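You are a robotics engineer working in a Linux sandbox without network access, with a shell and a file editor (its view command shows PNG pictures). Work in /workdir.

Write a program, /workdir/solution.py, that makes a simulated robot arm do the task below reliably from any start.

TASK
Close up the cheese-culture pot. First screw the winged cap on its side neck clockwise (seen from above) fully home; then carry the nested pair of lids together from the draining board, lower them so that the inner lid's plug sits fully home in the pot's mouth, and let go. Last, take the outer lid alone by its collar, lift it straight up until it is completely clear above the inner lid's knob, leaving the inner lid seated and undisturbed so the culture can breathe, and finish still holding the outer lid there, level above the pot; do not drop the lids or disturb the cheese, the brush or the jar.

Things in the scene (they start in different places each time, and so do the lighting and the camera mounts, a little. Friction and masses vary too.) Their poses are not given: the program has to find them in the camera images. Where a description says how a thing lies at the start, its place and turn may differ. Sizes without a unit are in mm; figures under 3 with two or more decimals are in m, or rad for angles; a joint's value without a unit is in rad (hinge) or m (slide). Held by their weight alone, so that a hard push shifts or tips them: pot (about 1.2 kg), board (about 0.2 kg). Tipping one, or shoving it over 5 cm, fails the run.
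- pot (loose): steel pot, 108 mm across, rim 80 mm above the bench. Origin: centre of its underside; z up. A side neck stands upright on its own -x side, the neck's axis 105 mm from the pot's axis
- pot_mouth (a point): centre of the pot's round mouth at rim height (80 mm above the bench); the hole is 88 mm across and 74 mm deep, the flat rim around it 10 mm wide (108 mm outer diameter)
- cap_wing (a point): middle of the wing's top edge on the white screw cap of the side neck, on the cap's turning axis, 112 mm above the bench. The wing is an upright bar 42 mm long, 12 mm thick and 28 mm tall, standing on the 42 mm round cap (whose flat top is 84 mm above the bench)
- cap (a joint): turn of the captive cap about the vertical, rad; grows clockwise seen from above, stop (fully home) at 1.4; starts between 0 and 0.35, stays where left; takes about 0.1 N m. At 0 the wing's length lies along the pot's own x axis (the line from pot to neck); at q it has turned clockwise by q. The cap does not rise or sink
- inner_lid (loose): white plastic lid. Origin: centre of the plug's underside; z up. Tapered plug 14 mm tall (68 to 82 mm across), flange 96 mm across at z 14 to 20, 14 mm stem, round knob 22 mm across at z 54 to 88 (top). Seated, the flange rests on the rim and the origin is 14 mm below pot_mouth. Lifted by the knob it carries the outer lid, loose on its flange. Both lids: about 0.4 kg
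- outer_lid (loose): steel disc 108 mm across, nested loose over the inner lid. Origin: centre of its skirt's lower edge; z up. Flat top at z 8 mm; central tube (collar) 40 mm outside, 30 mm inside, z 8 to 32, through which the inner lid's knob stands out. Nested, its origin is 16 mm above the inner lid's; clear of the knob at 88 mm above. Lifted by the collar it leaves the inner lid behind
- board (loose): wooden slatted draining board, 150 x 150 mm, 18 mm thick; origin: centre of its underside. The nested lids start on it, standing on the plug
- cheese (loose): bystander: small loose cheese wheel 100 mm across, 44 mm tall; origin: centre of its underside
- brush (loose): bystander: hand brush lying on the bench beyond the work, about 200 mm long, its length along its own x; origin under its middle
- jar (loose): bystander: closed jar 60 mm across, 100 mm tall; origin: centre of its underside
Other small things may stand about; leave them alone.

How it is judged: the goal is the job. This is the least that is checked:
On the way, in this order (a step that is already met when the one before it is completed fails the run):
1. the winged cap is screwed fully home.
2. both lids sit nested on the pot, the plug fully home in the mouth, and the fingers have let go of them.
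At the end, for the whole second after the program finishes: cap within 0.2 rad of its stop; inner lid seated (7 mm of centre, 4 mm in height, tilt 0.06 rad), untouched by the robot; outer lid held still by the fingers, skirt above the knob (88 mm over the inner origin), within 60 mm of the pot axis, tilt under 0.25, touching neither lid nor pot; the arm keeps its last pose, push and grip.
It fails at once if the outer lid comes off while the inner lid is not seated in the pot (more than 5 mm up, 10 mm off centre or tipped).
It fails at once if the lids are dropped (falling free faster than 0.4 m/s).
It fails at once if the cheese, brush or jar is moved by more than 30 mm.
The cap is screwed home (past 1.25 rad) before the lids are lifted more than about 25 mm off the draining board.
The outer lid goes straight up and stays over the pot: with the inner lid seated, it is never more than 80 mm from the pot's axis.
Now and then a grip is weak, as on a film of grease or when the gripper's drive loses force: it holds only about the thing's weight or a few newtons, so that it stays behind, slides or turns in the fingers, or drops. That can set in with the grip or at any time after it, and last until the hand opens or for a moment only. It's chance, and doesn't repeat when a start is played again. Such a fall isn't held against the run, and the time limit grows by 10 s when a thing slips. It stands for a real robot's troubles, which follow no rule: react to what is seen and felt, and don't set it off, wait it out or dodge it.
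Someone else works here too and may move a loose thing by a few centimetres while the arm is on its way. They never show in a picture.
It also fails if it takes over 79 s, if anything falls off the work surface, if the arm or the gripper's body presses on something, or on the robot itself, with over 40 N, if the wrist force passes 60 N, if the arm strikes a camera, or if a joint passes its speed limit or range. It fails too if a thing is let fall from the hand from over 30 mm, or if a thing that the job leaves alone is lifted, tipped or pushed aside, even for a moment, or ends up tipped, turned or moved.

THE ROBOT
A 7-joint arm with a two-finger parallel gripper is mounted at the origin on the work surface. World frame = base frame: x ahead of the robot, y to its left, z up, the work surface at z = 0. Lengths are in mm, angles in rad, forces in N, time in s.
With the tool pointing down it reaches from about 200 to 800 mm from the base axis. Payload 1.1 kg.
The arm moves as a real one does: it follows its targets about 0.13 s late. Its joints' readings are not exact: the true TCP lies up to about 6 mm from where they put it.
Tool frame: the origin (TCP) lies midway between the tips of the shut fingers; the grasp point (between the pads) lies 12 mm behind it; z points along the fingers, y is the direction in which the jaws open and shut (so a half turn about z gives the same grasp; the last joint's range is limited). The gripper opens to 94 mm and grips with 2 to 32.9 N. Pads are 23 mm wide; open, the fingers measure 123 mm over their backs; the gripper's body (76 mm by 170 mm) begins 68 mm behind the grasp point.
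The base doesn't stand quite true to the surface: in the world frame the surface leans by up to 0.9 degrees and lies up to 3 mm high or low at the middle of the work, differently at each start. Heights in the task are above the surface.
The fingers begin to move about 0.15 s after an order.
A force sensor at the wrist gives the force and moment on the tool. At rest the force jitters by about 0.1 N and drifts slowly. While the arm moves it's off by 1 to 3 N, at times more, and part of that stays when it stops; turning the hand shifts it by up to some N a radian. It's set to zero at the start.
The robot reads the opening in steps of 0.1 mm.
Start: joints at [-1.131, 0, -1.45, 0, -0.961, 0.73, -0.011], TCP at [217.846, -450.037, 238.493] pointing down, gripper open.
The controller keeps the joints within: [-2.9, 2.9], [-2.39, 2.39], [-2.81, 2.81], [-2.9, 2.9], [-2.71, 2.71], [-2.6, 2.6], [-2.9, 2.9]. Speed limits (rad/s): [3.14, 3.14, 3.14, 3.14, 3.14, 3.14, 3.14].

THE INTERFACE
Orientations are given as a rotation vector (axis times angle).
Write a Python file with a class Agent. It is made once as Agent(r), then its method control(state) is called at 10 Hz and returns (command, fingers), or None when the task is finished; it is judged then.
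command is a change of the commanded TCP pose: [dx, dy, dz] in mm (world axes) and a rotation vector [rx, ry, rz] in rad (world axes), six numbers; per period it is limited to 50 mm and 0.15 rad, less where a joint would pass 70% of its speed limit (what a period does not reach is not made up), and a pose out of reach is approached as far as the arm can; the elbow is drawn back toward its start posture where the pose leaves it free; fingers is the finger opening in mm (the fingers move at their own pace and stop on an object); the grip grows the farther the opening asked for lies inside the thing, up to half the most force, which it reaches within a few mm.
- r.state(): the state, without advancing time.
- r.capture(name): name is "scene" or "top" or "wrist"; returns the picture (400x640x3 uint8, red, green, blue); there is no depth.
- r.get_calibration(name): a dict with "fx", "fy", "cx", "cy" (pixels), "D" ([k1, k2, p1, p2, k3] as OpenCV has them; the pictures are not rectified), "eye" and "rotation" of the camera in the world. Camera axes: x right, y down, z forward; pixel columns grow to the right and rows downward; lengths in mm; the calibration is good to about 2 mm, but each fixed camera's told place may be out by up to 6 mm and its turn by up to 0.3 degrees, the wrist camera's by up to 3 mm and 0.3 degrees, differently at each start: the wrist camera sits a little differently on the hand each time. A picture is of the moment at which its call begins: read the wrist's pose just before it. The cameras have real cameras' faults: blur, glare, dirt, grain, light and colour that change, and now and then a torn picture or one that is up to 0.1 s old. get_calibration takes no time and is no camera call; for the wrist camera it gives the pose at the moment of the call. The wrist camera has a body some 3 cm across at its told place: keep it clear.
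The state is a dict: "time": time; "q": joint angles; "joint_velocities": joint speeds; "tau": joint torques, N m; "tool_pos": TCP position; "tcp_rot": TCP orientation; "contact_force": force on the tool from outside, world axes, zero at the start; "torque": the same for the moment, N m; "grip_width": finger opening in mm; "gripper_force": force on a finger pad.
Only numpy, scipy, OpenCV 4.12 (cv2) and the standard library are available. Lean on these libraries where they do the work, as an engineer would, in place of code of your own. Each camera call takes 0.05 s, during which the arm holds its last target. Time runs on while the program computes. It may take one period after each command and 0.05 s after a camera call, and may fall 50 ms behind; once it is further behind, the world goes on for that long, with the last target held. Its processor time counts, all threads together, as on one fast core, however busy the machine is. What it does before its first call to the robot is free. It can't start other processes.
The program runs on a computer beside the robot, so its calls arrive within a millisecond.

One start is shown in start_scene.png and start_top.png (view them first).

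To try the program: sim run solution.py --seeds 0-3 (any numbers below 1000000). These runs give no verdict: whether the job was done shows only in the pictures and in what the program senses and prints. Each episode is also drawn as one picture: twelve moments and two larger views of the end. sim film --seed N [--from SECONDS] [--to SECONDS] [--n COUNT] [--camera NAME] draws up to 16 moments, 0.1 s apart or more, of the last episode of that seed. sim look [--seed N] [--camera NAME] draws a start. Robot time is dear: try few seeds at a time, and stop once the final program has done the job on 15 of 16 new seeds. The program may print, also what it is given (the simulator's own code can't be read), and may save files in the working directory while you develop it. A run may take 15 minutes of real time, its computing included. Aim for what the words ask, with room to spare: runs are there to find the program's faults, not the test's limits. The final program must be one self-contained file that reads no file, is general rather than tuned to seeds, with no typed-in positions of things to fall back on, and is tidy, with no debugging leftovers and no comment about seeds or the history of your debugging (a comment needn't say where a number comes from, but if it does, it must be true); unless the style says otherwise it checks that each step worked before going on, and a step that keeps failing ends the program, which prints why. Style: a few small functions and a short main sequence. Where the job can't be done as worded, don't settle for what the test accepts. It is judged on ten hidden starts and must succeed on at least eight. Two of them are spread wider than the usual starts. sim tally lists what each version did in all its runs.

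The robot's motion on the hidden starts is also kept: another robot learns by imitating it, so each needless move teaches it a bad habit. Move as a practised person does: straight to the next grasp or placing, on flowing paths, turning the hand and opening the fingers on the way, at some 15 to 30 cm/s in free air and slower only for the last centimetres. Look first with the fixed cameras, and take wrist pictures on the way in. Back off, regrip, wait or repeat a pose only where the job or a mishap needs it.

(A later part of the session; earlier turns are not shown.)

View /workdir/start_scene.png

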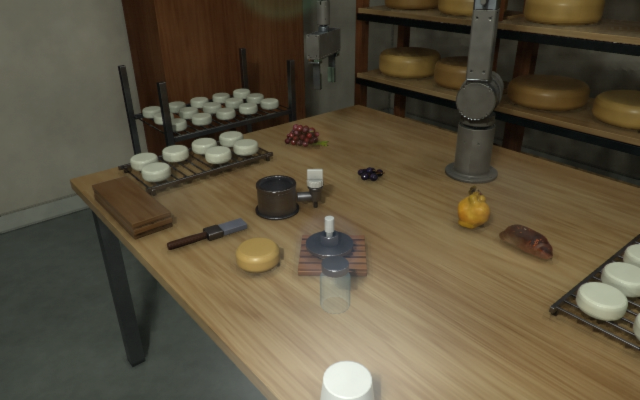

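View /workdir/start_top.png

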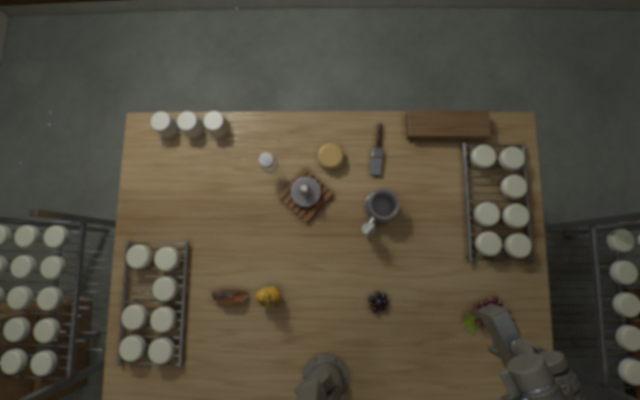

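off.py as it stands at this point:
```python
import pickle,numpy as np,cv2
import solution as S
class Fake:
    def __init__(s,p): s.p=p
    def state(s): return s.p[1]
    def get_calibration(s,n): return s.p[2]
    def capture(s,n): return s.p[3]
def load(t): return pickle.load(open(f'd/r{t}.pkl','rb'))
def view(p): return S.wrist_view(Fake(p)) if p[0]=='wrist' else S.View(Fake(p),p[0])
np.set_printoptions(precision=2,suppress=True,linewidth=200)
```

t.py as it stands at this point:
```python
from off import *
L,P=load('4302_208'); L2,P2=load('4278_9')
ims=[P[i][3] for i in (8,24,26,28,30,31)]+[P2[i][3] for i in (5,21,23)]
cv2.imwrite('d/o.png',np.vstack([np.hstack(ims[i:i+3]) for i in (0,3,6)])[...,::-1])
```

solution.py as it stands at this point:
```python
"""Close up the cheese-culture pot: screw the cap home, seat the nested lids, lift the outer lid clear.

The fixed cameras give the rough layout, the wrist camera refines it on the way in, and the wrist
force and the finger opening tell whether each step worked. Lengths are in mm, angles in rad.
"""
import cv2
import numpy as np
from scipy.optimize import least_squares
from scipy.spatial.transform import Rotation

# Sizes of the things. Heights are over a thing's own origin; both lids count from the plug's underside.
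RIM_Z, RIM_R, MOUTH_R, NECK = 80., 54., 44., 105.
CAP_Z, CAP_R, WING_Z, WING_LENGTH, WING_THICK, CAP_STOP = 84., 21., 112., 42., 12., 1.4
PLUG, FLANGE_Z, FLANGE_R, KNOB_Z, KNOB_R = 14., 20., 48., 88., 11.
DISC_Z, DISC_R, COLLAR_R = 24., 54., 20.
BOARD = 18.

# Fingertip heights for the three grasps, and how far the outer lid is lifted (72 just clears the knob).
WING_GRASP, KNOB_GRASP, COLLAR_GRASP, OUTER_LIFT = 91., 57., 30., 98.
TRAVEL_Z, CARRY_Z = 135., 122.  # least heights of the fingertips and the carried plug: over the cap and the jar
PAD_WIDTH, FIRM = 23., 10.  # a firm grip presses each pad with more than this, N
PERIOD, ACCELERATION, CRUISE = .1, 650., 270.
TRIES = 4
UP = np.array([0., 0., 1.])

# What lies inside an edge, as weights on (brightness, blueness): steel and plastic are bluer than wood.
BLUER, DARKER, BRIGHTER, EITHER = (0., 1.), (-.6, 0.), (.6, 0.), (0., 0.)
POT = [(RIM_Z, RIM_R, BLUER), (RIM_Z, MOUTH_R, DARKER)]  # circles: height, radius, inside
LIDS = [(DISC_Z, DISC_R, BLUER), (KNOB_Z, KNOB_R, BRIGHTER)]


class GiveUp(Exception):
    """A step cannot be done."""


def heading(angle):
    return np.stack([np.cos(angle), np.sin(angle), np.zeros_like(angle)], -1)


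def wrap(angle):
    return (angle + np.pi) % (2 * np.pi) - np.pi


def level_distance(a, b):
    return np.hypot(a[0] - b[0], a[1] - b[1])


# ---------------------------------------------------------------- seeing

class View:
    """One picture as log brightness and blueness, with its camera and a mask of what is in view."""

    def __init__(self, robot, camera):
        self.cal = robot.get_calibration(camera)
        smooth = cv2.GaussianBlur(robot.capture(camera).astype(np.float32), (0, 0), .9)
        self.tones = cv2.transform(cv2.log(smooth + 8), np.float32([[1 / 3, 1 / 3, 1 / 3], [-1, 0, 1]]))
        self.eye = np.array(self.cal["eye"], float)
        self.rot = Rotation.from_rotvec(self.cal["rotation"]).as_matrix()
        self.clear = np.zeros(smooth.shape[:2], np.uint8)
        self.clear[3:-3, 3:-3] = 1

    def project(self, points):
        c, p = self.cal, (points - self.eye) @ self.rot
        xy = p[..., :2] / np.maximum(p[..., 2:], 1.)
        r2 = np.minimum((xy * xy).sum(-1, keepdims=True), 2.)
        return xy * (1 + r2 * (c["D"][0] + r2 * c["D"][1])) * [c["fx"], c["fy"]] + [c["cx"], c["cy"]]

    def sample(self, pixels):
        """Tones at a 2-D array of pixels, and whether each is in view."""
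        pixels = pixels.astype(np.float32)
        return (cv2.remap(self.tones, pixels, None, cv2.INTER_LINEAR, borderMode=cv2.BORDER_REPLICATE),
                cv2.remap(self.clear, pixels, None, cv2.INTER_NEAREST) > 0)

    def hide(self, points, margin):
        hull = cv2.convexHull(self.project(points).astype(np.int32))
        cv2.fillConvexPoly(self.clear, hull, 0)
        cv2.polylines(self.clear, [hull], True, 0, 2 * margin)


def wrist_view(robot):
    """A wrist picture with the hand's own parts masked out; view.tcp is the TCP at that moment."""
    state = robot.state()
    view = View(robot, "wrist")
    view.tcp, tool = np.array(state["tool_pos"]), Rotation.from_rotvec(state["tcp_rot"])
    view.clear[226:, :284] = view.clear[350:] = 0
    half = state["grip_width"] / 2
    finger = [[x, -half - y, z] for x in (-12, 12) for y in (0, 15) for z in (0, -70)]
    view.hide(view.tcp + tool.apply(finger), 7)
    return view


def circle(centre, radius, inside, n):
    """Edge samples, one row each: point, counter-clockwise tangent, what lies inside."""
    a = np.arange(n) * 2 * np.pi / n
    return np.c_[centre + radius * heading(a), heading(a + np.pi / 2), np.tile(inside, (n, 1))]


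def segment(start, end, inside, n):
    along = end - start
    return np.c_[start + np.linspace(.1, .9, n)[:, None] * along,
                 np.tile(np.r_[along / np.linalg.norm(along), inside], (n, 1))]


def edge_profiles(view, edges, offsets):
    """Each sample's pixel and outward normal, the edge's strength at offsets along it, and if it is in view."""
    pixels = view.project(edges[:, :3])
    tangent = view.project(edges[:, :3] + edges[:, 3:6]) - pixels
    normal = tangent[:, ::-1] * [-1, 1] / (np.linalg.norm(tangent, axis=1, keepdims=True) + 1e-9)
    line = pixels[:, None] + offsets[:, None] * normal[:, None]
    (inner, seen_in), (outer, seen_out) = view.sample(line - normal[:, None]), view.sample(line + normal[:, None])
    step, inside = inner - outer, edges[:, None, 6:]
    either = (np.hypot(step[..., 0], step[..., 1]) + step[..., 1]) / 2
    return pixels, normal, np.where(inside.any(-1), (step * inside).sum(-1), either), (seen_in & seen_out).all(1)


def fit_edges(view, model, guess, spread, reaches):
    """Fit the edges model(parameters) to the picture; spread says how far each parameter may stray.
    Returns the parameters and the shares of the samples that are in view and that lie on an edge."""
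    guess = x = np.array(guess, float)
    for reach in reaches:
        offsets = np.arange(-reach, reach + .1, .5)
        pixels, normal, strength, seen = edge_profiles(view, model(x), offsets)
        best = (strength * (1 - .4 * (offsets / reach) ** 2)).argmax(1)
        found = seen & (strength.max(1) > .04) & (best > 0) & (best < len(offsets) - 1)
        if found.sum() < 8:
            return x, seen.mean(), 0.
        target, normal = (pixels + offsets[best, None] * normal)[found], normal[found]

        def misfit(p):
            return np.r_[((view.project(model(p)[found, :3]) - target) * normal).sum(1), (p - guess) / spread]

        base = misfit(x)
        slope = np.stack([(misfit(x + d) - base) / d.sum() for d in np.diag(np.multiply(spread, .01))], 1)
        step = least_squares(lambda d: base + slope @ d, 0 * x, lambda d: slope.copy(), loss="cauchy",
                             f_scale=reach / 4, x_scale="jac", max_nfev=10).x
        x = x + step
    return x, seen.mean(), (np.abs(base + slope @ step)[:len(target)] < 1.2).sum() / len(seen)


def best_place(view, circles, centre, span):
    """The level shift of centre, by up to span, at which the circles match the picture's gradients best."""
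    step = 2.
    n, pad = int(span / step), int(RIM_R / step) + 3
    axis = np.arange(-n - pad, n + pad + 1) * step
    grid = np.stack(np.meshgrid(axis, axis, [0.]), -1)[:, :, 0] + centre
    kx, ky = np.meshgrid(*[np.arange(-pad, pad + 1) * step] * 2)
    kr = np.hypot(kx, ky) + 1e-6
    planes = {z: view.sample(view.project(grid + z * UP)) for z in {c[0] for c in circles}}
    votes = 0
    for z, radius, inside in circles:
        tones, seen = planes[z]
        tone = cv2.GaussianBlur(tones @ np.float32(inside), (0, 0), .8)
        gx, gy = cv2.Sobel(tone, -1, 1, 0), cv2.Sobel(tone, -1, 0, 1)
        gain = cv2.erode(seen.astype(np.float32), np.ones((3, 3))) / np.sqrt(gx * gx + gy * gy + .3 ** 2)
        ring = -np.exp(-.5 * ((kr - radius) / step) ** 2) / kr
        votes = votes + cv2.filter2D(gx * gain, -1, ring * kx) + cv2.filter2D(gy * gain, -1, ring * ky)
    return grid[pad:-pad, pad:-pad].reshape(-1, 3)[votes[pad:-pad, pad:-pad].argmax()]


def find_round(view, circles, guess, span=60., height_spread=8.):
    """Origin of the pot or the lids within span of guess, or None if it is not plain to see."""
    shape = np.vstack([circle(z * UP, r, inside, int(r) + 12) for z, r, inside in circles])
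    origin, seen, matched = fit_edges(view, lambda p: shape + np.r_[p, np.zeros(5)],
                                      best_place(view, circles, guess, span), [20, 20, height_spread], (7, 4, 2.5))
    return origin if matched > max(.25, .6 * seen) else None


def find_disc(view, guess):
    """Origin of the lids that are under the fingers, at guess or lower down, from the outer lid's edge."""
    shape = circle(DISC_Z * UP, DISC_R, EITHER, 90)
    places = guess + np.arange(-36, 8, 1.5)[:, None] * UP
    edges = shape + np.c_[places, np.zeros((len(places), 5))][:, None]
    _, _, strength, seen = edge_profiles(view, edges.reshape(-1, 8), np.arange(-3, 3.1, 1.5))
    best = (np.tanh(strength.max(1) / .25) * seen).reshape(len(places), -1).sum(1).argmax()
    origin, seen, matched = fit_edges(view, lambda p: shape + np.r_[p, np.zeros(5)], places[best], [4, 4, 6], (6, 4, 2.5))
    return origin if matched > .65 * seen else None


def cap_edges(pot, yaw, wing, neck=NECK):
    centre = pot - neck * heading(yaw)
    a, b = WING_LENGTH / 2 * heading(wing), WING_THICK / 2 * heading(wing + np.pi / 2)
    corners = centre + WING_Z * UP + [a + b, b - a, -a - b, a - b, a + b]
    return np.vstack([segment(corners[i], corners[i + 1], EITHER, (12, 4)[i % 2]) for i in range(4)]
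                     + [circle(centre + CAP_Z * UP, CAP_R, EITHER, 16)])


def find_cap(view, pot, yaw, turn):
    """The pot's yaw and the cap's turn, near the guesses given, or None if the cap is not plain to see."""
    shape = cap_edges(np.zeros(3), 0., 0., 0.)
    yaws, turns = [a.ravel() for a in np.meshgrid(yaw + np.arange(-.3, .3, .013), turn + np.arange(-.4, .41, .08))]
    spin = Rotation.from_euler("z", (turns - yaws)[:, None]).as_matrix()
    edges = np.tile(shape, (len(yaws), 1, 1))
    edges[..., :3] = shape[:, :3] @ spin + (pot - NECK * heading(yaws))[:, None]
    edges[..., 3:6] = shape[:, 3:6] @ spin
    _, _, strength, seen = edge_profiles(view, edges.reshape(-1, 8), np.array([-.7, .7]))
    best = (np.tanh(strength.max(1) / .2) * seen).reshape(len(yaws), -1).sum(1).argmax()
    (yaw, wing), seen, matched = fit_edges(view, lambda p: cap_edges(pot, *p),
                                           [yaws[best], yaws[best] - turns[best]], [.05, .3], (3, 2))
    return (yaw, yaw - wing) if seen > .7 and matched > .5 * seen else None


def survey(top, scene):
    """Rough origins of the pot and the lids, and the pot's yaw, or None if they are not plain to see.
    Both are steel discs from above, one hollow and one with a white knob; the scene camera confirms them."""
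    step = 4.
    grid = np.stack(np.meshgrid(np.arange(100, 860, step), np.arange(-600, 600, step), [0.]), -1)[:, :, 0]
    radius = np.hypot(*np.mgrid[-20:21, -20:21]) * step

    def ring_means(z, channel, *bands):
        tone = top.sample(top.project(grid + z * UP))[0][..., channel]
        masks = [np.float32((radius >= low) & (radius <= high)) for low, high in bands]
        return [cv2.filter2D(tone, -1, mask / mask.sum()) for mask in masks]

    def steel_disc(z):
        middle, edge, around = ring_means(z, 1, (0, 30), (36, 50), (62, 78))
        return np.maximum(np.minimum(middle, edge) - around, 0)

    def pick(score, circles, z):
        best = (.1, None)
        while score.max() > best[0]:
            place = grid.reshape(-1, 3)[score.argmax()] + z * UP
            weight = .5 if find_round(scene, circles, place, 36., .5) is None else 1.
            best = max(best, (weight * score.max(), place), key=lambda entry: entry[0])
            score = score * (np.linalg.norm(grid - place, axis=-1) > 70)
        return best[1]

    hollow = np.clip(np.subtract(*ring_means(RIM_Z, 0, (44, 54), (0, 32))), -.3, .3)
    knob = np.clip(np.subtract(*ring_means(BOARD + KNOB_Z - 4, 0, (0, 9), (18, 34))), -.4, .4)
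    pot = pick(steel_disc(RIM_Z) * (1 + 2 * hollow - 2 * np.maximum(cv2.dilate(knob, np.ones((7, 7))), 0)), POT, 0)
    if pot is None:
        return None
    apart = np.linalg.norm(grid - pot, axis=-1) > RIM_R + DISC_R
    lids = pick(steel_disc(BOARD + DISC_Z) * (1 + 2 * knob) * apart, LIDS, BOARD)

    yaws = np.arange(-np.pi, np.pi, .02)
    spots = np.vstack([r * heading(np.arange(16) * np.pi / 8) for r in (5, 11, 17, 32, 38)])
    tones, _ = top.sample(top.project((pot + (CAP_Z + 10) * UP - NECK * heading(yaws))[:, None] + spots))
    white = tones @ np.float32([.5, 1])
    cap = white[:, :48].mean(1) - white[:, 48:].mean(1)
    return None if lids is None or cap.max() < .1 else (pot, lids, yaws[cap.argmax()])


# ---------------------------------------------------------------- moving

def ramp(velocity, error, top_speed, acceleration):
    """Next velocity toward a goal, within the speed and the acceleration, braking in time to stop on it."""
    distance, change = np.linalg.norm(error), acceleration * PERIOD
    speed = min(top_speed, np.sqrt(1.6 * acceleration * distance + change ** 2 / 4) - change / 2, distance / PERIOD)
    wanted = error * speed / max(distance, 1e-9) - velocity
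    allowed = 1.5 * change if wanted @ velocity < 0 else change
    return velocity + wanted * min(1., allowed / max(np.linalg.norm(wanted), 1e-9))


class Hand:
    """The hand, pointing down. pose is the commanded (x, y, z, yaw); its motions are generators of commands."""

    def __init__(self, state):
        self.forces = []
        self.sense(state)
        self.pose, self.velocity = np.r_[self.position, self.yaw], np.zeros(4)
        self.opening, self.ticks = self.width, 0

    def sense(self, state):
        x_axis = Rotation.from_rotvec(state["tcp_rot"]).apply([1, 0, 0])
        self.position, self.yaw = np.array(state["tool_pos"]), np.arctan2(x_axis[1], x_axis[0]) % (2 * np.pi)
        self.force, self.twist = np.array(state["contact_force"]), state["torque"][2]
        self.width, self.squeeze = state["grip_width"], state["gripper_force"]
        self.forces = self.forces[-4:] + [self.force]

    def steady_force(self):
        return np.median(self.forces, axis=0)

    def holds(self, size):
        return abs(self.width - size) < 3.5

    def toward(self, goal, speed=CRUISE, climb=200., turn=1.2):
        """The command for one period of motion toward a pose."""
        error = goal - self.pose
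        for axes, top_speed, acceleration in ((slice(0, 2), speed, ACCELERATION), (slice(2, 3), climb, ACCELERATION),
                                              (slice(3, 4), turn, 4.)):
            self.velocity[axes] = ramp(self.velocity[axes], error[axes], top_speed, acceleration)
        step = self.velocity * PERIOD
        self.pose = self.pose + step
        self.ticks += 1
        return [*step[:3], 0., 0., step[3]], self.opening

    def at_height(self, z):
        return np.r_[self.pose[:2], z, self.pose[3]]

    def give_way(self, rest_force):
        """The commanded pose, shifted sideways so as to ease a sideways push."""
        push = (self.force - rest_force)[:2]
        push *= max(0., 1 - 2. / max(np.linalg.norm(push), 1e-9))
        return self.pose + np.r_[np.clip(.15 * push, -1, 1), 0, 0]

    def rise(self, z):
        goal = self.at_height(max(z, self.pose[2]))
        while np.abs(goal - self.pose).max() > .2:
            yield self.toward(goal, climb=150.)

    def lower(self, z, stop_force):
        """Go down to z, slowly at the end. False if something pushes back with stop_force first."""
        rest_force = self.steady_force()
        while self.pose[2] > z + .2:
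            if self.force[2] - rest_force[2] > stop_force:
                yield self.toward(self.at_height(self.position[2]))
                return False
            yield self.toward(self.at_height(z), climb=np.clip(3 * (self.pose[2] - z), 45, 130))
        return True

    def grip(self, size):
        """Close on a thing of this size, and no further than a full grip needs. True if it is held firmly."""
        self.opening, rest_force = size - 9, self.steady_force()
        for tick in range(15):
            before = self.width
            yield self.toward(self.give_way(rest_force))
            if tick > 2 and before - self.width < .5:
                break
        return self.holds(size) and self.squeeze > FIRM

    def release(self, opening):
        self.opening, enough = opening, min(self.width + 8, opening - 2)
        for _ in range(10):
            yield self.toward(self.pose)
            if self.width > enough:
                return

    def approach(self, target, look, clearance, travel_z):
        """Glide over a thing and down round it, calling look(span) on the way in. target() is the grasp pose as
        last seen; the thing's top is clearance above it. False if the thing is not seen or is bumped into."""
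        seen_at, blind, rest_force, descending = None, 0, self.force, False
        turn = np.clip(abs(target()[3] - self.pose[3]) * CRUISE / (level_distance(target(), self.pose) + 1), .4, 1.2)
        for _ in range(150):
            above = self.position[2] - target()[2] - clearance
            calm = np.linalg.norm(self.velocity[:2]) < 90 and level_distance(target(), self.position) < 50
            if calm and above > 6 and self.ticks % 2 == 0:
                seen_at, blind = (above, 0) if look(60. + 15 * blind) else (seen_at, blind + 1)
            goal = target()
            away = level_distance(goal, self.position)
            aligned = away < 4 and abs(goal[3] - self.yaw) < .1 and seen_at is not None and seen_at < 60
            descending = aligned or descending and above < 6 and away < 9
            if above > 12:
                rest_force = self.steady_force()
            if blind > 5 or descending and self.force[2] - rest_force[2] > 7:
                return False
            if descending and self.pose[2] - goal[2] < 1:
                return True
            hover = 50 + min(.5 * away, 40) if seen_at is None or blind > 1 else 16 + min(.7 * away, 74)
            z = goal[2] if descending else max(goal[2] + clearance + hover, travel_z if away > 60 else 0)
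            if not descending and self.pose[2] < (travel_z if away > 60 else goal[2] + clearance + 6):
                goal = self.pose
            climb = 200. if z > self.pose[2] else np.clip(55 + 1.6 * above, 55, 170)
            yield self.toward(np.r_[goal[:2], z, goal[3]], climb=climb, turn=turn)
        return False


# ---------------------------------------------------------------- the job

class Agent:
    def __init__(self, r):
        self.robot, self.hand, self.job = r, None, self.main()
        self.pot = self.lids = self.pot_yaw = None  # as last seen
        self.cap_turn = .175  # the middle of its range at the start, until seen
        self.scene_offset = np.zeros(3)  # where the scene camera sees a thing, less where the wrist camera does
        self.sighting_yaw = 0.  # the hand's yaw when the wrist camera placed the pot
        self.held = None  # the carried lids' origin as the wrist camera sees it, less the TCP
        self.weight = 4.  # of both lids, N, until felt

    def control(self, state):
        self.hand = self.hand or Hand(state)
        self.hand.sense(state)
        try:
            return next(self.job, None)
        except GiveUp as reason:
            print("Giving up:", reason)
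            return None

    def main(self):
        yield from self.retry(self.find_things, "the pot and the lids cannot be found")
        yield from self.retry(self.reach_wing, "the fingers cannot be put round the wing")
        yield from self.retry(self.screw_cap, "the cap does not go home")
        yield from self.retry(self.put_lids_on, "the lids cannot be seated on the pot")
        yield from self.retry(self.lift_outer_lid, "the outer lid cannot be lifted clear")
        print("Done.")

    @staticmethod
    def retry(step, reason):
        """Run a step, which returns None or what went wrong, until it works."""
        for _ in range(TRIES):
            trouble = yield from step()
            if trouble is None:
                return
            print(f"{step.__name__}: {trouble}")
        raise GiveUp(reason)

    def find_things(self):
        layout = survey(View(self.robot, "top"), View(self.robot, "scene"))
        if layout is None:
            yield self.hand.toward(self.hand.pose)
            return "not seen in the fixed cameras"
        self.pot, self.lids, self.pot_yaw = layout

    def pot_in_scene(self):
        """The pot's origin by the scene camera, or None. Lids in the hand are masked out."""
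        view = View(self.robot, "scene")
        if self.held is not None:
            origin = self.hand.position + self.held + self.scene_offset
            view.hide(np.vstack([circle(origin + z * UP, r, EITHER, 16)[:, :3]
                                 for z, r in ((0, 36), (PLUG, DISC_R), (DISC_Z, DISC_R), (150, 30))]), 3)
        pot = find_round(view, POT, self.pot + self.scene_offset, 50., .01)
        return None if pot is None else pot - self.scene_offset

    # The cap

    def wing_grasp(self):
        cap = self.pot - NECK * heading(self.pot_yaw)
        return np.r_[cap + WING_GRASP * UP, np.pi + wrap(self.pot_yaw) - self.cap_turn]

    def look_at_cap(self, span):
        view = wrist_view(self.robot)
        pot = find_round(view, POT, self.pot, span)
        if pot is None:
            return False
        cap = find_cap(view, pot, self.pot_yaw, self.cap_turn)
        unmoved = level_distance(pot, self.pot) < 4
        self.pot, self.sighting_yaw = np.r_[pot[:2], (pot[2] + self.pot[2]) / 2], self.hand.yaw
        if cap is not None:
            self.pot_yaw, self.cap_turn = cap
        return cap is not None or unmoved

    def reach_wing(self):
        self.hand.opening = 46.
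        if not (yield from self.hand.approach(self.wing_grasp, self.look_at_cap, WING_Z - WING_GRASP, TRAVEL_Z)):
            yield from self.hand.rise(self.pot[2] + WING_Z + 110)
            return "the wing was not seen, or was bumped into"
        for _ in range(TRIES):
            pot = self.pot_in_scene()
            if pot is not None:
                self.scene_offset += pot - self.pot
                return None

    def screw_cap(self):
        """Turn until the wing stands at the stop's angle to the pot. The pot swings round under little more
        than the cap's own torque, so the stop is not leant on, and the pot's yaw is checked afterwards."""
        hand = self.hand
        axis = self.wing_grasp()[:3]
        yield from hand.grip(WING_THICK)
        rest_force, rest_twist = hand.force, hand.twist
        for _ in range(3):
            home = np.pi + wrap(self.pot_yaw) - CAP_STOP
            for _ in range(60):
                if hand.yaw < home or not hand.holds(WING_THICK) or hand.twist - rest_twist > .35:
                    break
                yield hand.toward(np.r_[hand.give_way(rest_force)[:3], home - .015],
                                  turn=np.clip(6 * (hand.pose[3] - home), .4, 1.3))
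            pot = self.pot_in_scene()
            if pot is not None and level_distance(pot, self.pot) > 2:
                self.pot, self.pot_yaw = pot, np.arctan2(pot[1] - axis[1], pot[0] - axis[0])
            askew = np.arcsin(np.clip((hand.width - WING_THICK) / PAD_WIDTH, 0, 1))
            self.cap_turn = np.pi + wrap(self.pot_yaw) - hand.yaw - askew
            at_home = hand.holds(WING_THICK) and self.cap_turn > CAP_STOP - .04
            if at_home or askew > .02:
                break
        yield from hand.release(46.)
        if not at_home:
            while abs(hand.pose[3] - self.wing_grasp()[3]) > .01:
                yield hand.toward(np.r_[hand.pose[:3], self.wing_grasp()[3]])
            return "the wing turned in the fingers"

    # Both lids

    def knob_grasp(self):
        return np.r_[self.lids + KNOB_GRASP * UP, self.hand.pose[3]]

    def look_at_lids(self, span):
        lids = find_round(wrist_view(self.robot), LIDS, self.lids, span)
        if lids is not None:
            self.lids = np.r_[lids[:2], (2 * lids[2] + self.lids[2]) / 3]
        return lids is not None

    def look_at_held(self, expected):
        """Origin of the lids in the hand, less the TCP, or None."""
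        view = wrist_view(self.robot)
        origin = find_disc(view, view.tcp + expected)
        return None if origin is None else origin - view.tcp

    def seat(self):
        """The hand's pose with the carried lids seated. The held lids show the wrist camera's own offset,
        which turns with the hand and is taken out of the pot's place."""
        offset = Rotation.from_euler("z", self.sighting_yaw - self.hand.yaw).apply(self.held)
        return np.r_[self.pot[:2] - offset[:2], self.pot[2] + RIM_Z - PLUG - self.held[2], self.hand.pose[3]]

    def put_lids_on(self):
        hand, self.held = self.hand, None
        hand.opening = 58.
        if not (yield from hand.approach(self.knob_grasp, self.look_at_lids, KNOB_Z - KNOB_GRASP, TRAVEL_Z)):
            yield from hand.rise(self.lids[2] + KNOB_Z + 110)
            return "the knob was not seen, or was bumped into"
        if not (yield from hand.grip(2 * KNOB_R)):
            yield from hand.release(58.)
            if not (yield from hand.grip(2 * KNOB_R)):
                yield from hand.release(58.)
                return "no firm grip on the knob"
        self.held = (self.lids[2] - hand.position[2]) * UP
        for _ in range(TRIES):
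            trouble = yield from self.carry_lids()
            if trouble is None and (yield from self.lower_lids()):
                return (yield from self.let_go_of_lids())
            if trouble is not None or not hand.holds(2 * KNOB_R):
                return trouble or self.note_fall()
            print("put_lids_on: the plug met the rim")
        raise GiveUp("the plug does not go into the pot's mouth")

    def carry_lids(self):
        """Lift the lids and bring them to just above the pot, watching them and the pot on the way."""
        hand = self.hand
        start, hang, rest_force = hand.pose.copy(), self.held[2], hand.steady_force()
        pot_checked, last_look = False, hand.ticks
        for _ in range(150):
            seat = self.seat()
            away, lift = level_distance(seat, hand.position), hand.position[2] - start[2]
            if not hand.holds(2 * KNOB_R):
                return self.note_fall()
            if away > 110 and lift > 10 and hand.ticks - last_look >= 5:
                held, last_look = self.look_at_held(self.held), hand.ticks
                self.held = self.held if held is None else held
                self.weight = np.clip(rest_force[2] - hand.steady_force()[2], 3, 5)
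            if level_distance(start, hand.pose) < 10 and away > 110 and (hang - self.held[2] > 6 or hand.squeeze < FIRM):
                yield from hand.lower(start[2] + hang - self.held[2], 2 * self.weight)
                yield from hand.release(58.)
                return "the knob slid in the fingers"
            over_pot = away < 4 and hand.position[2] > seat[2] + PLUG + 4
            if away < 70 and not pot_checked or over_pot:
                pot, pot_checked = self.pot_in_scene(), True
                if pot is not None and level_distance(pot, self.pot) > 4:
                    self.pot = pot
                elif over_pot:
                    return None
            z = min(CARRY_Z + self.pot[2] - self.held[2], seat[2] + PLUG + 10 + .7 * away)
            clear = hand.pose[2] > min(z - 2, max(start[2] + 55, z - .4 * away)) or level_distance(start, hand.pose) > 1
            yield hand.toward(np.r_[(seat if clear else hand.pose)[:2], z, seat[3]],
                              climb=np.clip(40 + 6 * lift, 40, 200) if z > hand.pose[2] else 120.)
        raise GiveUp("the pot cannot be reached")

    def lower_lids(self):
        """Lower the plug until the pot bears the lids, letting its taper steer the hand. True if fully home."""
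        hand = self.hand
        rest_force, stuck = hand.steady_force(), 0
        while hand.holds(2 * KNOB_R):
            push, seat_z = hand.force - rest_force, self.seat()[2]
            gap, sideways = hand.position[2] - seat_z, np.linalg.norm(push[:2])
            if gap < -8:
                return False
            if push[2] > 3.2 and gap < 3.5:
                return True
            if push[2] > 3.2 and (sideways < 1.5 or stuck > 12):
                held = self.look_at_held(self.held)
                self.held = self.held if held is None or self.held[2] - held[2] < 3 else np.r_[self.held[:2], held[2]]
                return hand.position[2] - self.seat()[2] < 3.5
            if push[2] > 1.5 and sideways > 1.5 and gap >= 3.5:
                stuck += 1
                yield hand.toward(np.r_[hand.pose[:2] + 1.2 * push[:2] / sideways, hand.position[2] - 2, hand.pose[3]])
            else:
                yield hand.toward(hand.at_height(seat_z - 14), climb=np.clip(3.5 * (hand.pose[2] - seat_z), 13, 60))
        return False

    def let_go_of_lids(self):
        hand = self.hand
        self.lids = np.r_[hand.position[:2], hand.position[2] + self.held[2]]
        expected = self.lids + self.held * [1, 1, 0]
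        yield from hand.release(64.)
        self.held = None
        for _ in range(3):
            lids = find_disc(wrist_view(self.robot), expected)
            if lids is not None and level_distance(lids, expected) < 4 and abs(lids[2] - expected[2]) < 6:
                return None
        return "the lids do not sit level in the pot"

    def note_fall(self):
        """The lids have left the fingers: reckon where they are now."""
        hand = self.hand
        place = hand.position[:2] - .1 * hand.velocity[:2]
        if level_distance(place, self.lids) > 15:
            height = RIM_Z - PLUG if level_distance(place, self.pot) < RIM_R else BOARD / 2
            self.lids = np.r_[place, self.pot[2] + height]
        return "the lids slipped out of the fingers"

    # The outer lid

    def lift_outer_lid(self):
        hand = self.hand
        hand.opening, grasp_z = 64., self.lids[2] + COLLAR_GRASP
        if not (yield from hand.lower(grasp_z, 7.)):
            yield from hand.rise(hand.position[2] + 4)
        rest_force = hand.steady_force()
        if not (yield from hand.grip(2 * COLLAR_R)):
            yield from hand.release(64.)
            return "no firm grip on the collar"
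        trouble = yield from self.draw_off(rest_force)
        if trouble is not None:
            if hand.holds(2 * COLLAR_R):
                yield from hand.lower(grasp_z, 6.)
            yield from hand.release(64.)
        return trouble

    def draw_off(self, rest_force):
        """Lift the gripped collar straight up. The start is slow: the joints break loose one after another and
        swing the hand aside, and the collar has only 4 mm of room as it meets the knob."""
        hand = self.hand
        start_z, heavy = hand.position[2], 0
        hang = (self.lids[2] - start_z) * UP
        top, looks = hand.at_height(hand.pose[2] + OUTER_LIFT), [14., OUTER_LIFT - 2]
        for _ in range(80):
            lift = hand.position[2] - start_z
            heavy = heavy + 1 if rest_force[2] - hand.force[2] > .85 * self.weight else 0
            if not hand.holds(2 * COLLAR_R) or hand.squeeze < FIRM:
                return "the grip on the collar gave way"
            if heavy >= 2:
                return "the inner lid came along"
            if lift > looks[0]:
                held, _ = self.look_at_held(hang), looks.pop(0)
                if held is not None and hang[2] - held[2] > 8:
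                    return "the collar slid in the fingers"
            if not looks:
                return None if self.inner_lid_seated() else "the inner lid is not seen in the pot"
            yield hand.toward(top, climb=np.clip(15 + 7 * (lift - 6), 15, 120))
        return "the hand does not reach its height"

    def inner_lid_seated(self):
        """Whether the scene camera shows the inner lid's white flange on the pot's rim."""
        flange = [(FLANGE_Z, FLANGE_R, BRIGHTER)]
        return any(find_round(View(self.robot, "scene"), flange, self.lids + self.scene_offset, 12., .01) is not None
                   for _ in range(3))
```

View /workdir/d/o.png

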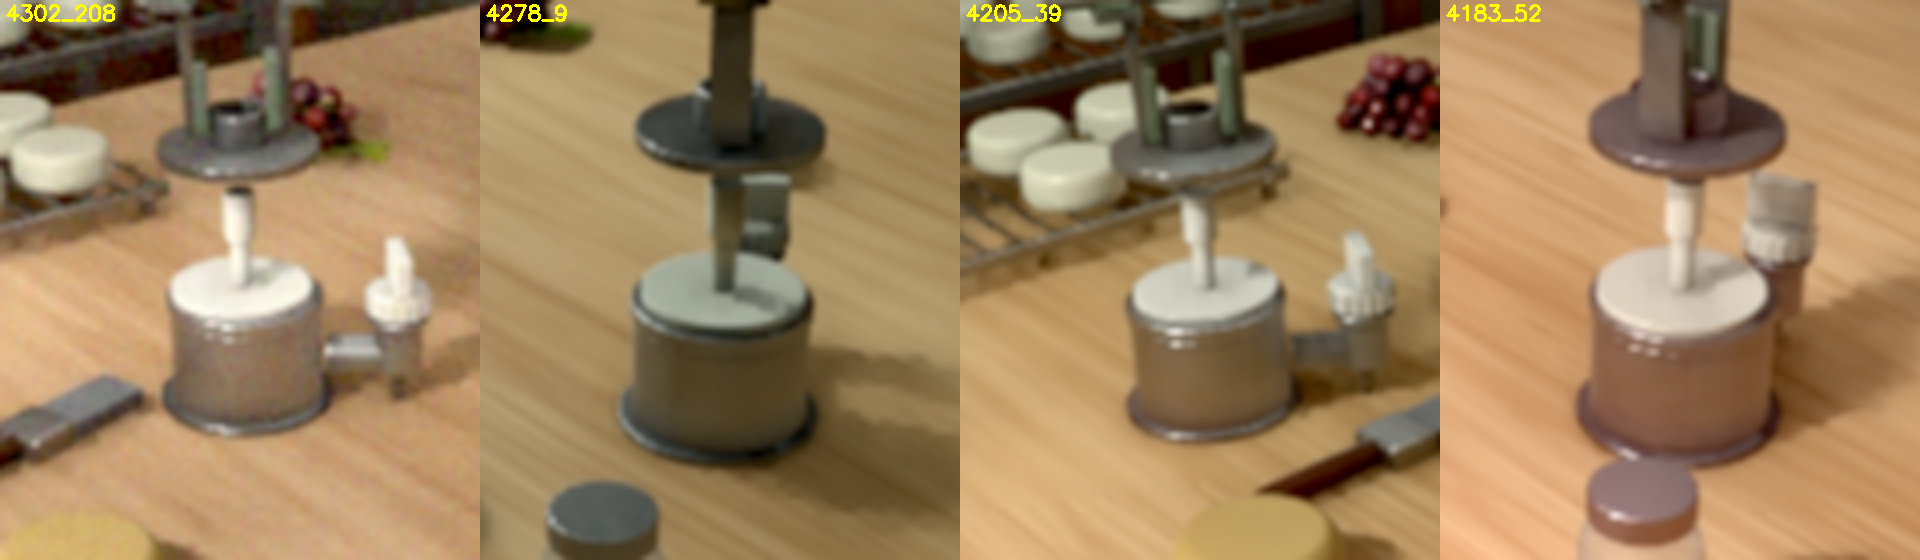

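```bash
cd /workdir; cat > t.py <<'E'
from off import *
L,P=load('4183_52'); ims=[]
for e in L:
    if e[0]=='fit' and len(e[2][0])==2 and len(ims)<8:
        p=P[e[1]]; v=view(p); uv=v.project(e[3][:,:3]); c=uv.mean(0)-[0,15]
        im=cv2.resize(cv2.getRectSubPix(p[3],(120,120),tuple(c))[...,::-1],None,fx=4,fy=4,interpolation=cv2.INTER_CUBIC)
        for q in (uv-c+60)*4: cv2.circle(im,tuple(q.astype(int)),2,(0,0,255),-1)
        ims.append(im)
cv2.imwrite('d/o.png',np.vstack([np.hstack(ims[i:i+4]) for i in (0,4)]))
E
python3 t.py
```

View /workdir/d/o.png

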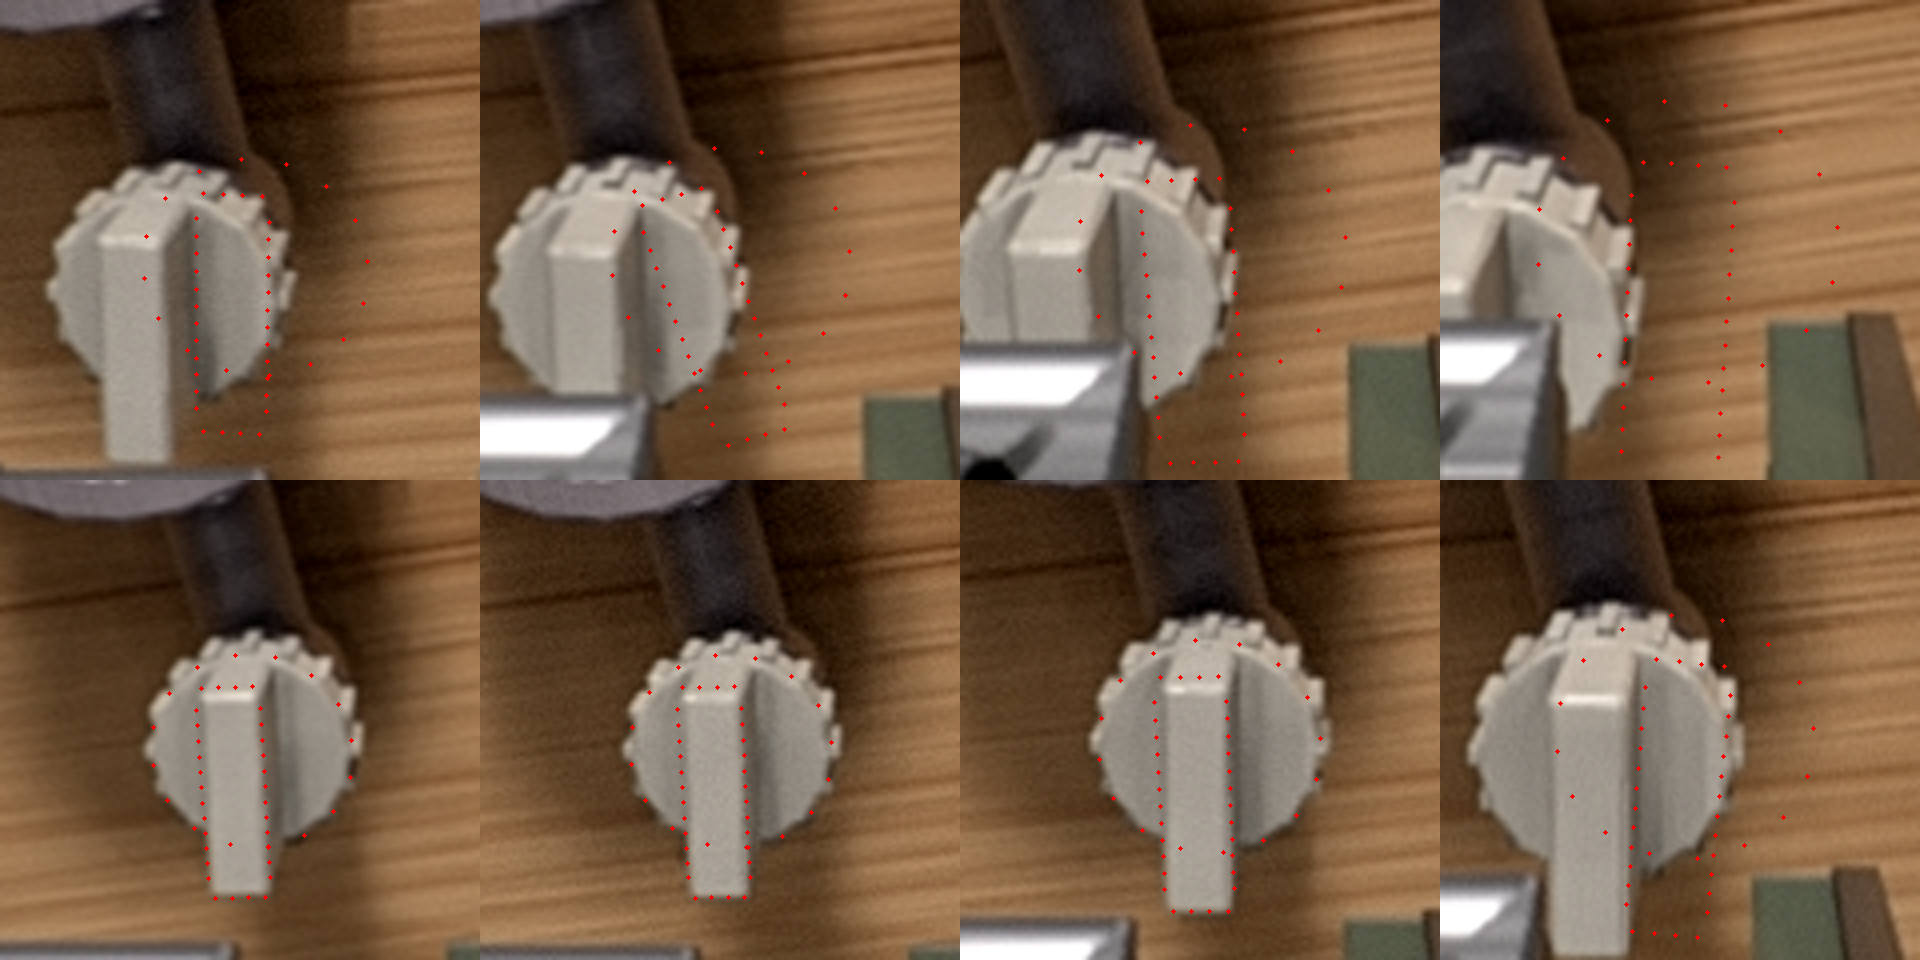

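```bash
cd /workdir; python3 - <<'E'
s=open('solution.py').read()
a=s.index("def cap_edges("); b=s.index("def survey(")
s=s[:a]+'''def cap_edges(centre, wing):
    a, b = WING_LENGTH / 2 * heading(wing), WING_THICK / 2 * heading(wing + np.pi / 2)
    corners = centre + WING_Z * UP + [a + b, b - a, -a - b, a - b, a + b]
    return np.vstack([segment(corners[i], corners[i + 1], EITHER, (10, 4)[i % 2]) for i in range(4)]
                     + [circle(centre + (CAP_Z - 3) * UP, CAP_R + 1, BLUER, 28)])


def find_cap(view, pot, yaw, turn):
    """The pot's yaw and the cap's turn, near the guesses given, or None if the cap is not plain to see.
    Each trial pose scores for edges along its outline and loses for bench colour inside it."""
    yaws, turns = [a.ravel() for a in np.meshgrid(yaw + np.arange(-.3, .3, .013), turn + np.arange(-.32, .33, .08))]
    spin = Rotation.from_euler("z", (turns - yaws)[:, None]).as_matrix()
    centres = (pot - NECK * heading(yaws))[:, None]

    shape = cap_edges(np.zeros(3), 0.)
    edges = np.tile(shape, (len(yaws), 1, 1))
    edges[..., :3], edges[..., 3:6] = shape[:, :3] @ spin + centres, shape[:, 3:6] @ spin
    _, _, strength, seen = edge_profiles(view, edges.reshape(-1, 8), np.array([-.7, .7]))
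    strength, seen = np.tanh(strength.max(1) / .2).reshape(len(yaws), -1), seen.reshape(len(yaws), -1)

    def blueness(points):
        tones, in_view = view.sample(view.project(points))
        return tones[..., 1], in_view

    bench, steel = [np.median(blueness(circle(pot + RIM_Z * UP, r, EITHER, 90)[None, :, :3])[0]) for r in (90, 49)]
    face = np.vstack([circle(CAP_Z * UP, CAP_R - 2, EITHER, 20)[:, :3],
                      [[x, y, WING_Z] for x in np.linspace(-19, 19, 6) for y in (-4, 4)]])
    blue, in_view = blueness(face @ spin + centres)
    woody = (np.clip(1.5 - 3 * (blue - bench) / max(steel - bench, .1), 0, 1) * in_view).sum(1) / (in_view.sum(1) + 1)
    best = ((strength * seen).sum(1) / (seen.sum(1) + 10) - 1.5 * woody).argmax()

    (yaw, wing), seen, matched = fit_edges(view, lambda p: cap_edges(pot - NECK * heading(p[0]), p[1]),
                                           [yaws[best], yaws[best] - turns[best]], [.03, .2], (3, 2))
    print("      cap %.3f %.2f seen %.2f m %.2f woody %.2f"%(yaw,yaw-wing,seen,matched/(seen+1e-6),woody[best]))
    return (yaw, yaw - wing) if seen > .6 and matched > .4 * seen and woody[best] < .25 else None


'''+s[b:]
open('solution.py','w').write(s)
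E
cat > t.py <<'E'
from off import *
import glob,time
for f in sorted(glob.glob('d/r*.pkl')):
    L,P=pickle.load(open(f,'rb')); pot,lid,yaw=S.survey(view(P[0]),view(P[1])); print(f,pot,yaw)
    for e in L:
        if e[0]=='fit' and len(e[2][0])==2:
            v=view(P[e[1]]); p=S.find_round(v,S.POT,pot); t=time.process_time(); S.find_cap(v,p,yaw,.175)
print(time.process_time()-t)
for k in range(4):
    log,pics,sv=pickle.load(open(f'd/e{k}.pkl','rb')); print(k,sv[1])
    for i in (0,1,2,3,4,9):
        v=view(pics[i][1:]); p=S.find_round(v,S.POT,np.r_[sv[0][0][0],0]); 
        if p is not None: S.find_cap(v,p,sv[1],.175)
E
python3 t.py
```

```text
d/r4183_52.pkl [576. 100.   0.] 0.09840734641020976
      cap 0.135 0.24 seen 0.71 m 0.50 woody 0.00
      cap 0.122 0.24 seen 0.45 m 0.32 woody 0.00
      cap 0.140 0.19 seen 0.39 m 0.32 woody 0.00
      cap 0.149 0.02 seen 0.23 m 0.00 woody 0.00
      cap 0.133 0.24 seen 0.82 m 0.61 woody 0.00
      cap 0.137 0.24 seen 0.88 m 0.59 woody 0.00
      cap 0.132 0.22 seen 0.89 m 0.64 woody 0.00
      cap 0.132 0.24 seen 0.73 m 0.61 woody 0.00
      cap 0.113 0.28 seen 0.52 m 0.48 woody 0.00
      cap 0.115 0.39 seen 0.41 m 0.52 woody 0.00
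      cap 0.145 0.17 seen 0.29 m 0.00 woody 0.00
d/r4205_39.pkl [ 644. -208.    0.] -0.5815926535897908
      cap -0.556 0.04 seen 0.95 m 0.68 woody 0.00
      cap -0.557 0.05 seen 0.88 m 0.69 woody 0.00
      cap -0.560 0.08 seen 0.91 m 0.57 woody 0.00
      cap -0.571 0.07 seen 0.80 m 0.64 woody 0.00
      cap -0.566 0.04 seen 0.70 m 0.62 woody 0.00
      cap -0.568 0.03 seen 0.57 m 0.59 woody 0.00
d/r4278_9.pkl [532.  72.   0.] 0.6584073464102103
      cap 0.657 0.35 seen 1.00 m 0.91 woody 0.00
      cap 0.641 0.33 seen 0.82 m 0.93 woody 0.00
      cap 0.646 0.36 seen 0.68 m 0.79 woody 0.00
      cap 0.641 0.32 seen 0.39 m 0.73 woody 0.00
d/r4302_208.pkl [ 556. -180.    0.] -0.6615926535897909
      cap -0.651 0.25 seen 0.84 m 0.64 woody 0.01
      cap -0.663 0.26 seen 0.79 m 0.61 woody 0.00
      cap -0.667 0.23 seen 0.68 m 0.58 woody 0.05
0.01449521499999995
0 -0.6981317007977319
      cap -0.465 -0.07 seen 0.00 m 0.00 woody 0.00
      cap -0.660 0.25 seen 1.00 m 0.71 woody 0.00
      cap -0.661 0.23 seen 0.86 m 0.58 woody 0.00
      cap -0.662 0.30 seen 0.64 m 0.50 woody 0.05
      cap -0.660 0.23 seen 0.71 m 0.62 woody 0.14
      cap -0.661 0.22 seen 1.00 m 0.62 woody 0.05
1 0.6632251157578453
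      cap 0.636 0.32 seen 1.00 m 0.68 woody 0.00
      cap 0.643 0.33 seen 1.00 m 0.87 woody 0.00
      cap 0.642 0.34 seen 0.88 m 0.86 woody 0.01
      cap 0.633 0.35 seen 0.68 m 0.58 woody 0.00
      cap 0.683 0.07 seen 0.79 m 0.52 woody 0.00
      cap 0.648 0.33 seen 1.00 m 0.70 woody 0.00
2 -0.593411945678072
      cap -0.360 0.17 seen 0.00 m 0.00 woody 0.00
      cap -0.560 0.09 seen 1.00 m 0.79 woody 0.00
      cap -0.562 0.05 seen 1.00 m 0.61 woody 0.00
      cap -0.566 0.07 seen 0.88 m 0.69 woody 0.00
      cap -0.566 0.05 seen 0.61 m 0.68 woody 0.07
      cap -0.563 -0.01 seen 1.00 m 0.70 woody 0.00
3 0.06981317007977328
      cap 0.111 0.40 seen 0.46 m 0.69 woody 0.00
      cap 0.126 0.23 seen 0.79 m 0.59 woody 0.00
      cap 0.110 0.35 seen 0.39 m 0.55 woody 0.00
      cap 0.095 -0.07 seen 0.14 m 0.00 woody 0.00
      cap 0.143 0.21 seen 0.29 m 0.62 woody 0.00
      cap 0.133 0.21 seen 1.00 m 0.62 woody 0.02
```

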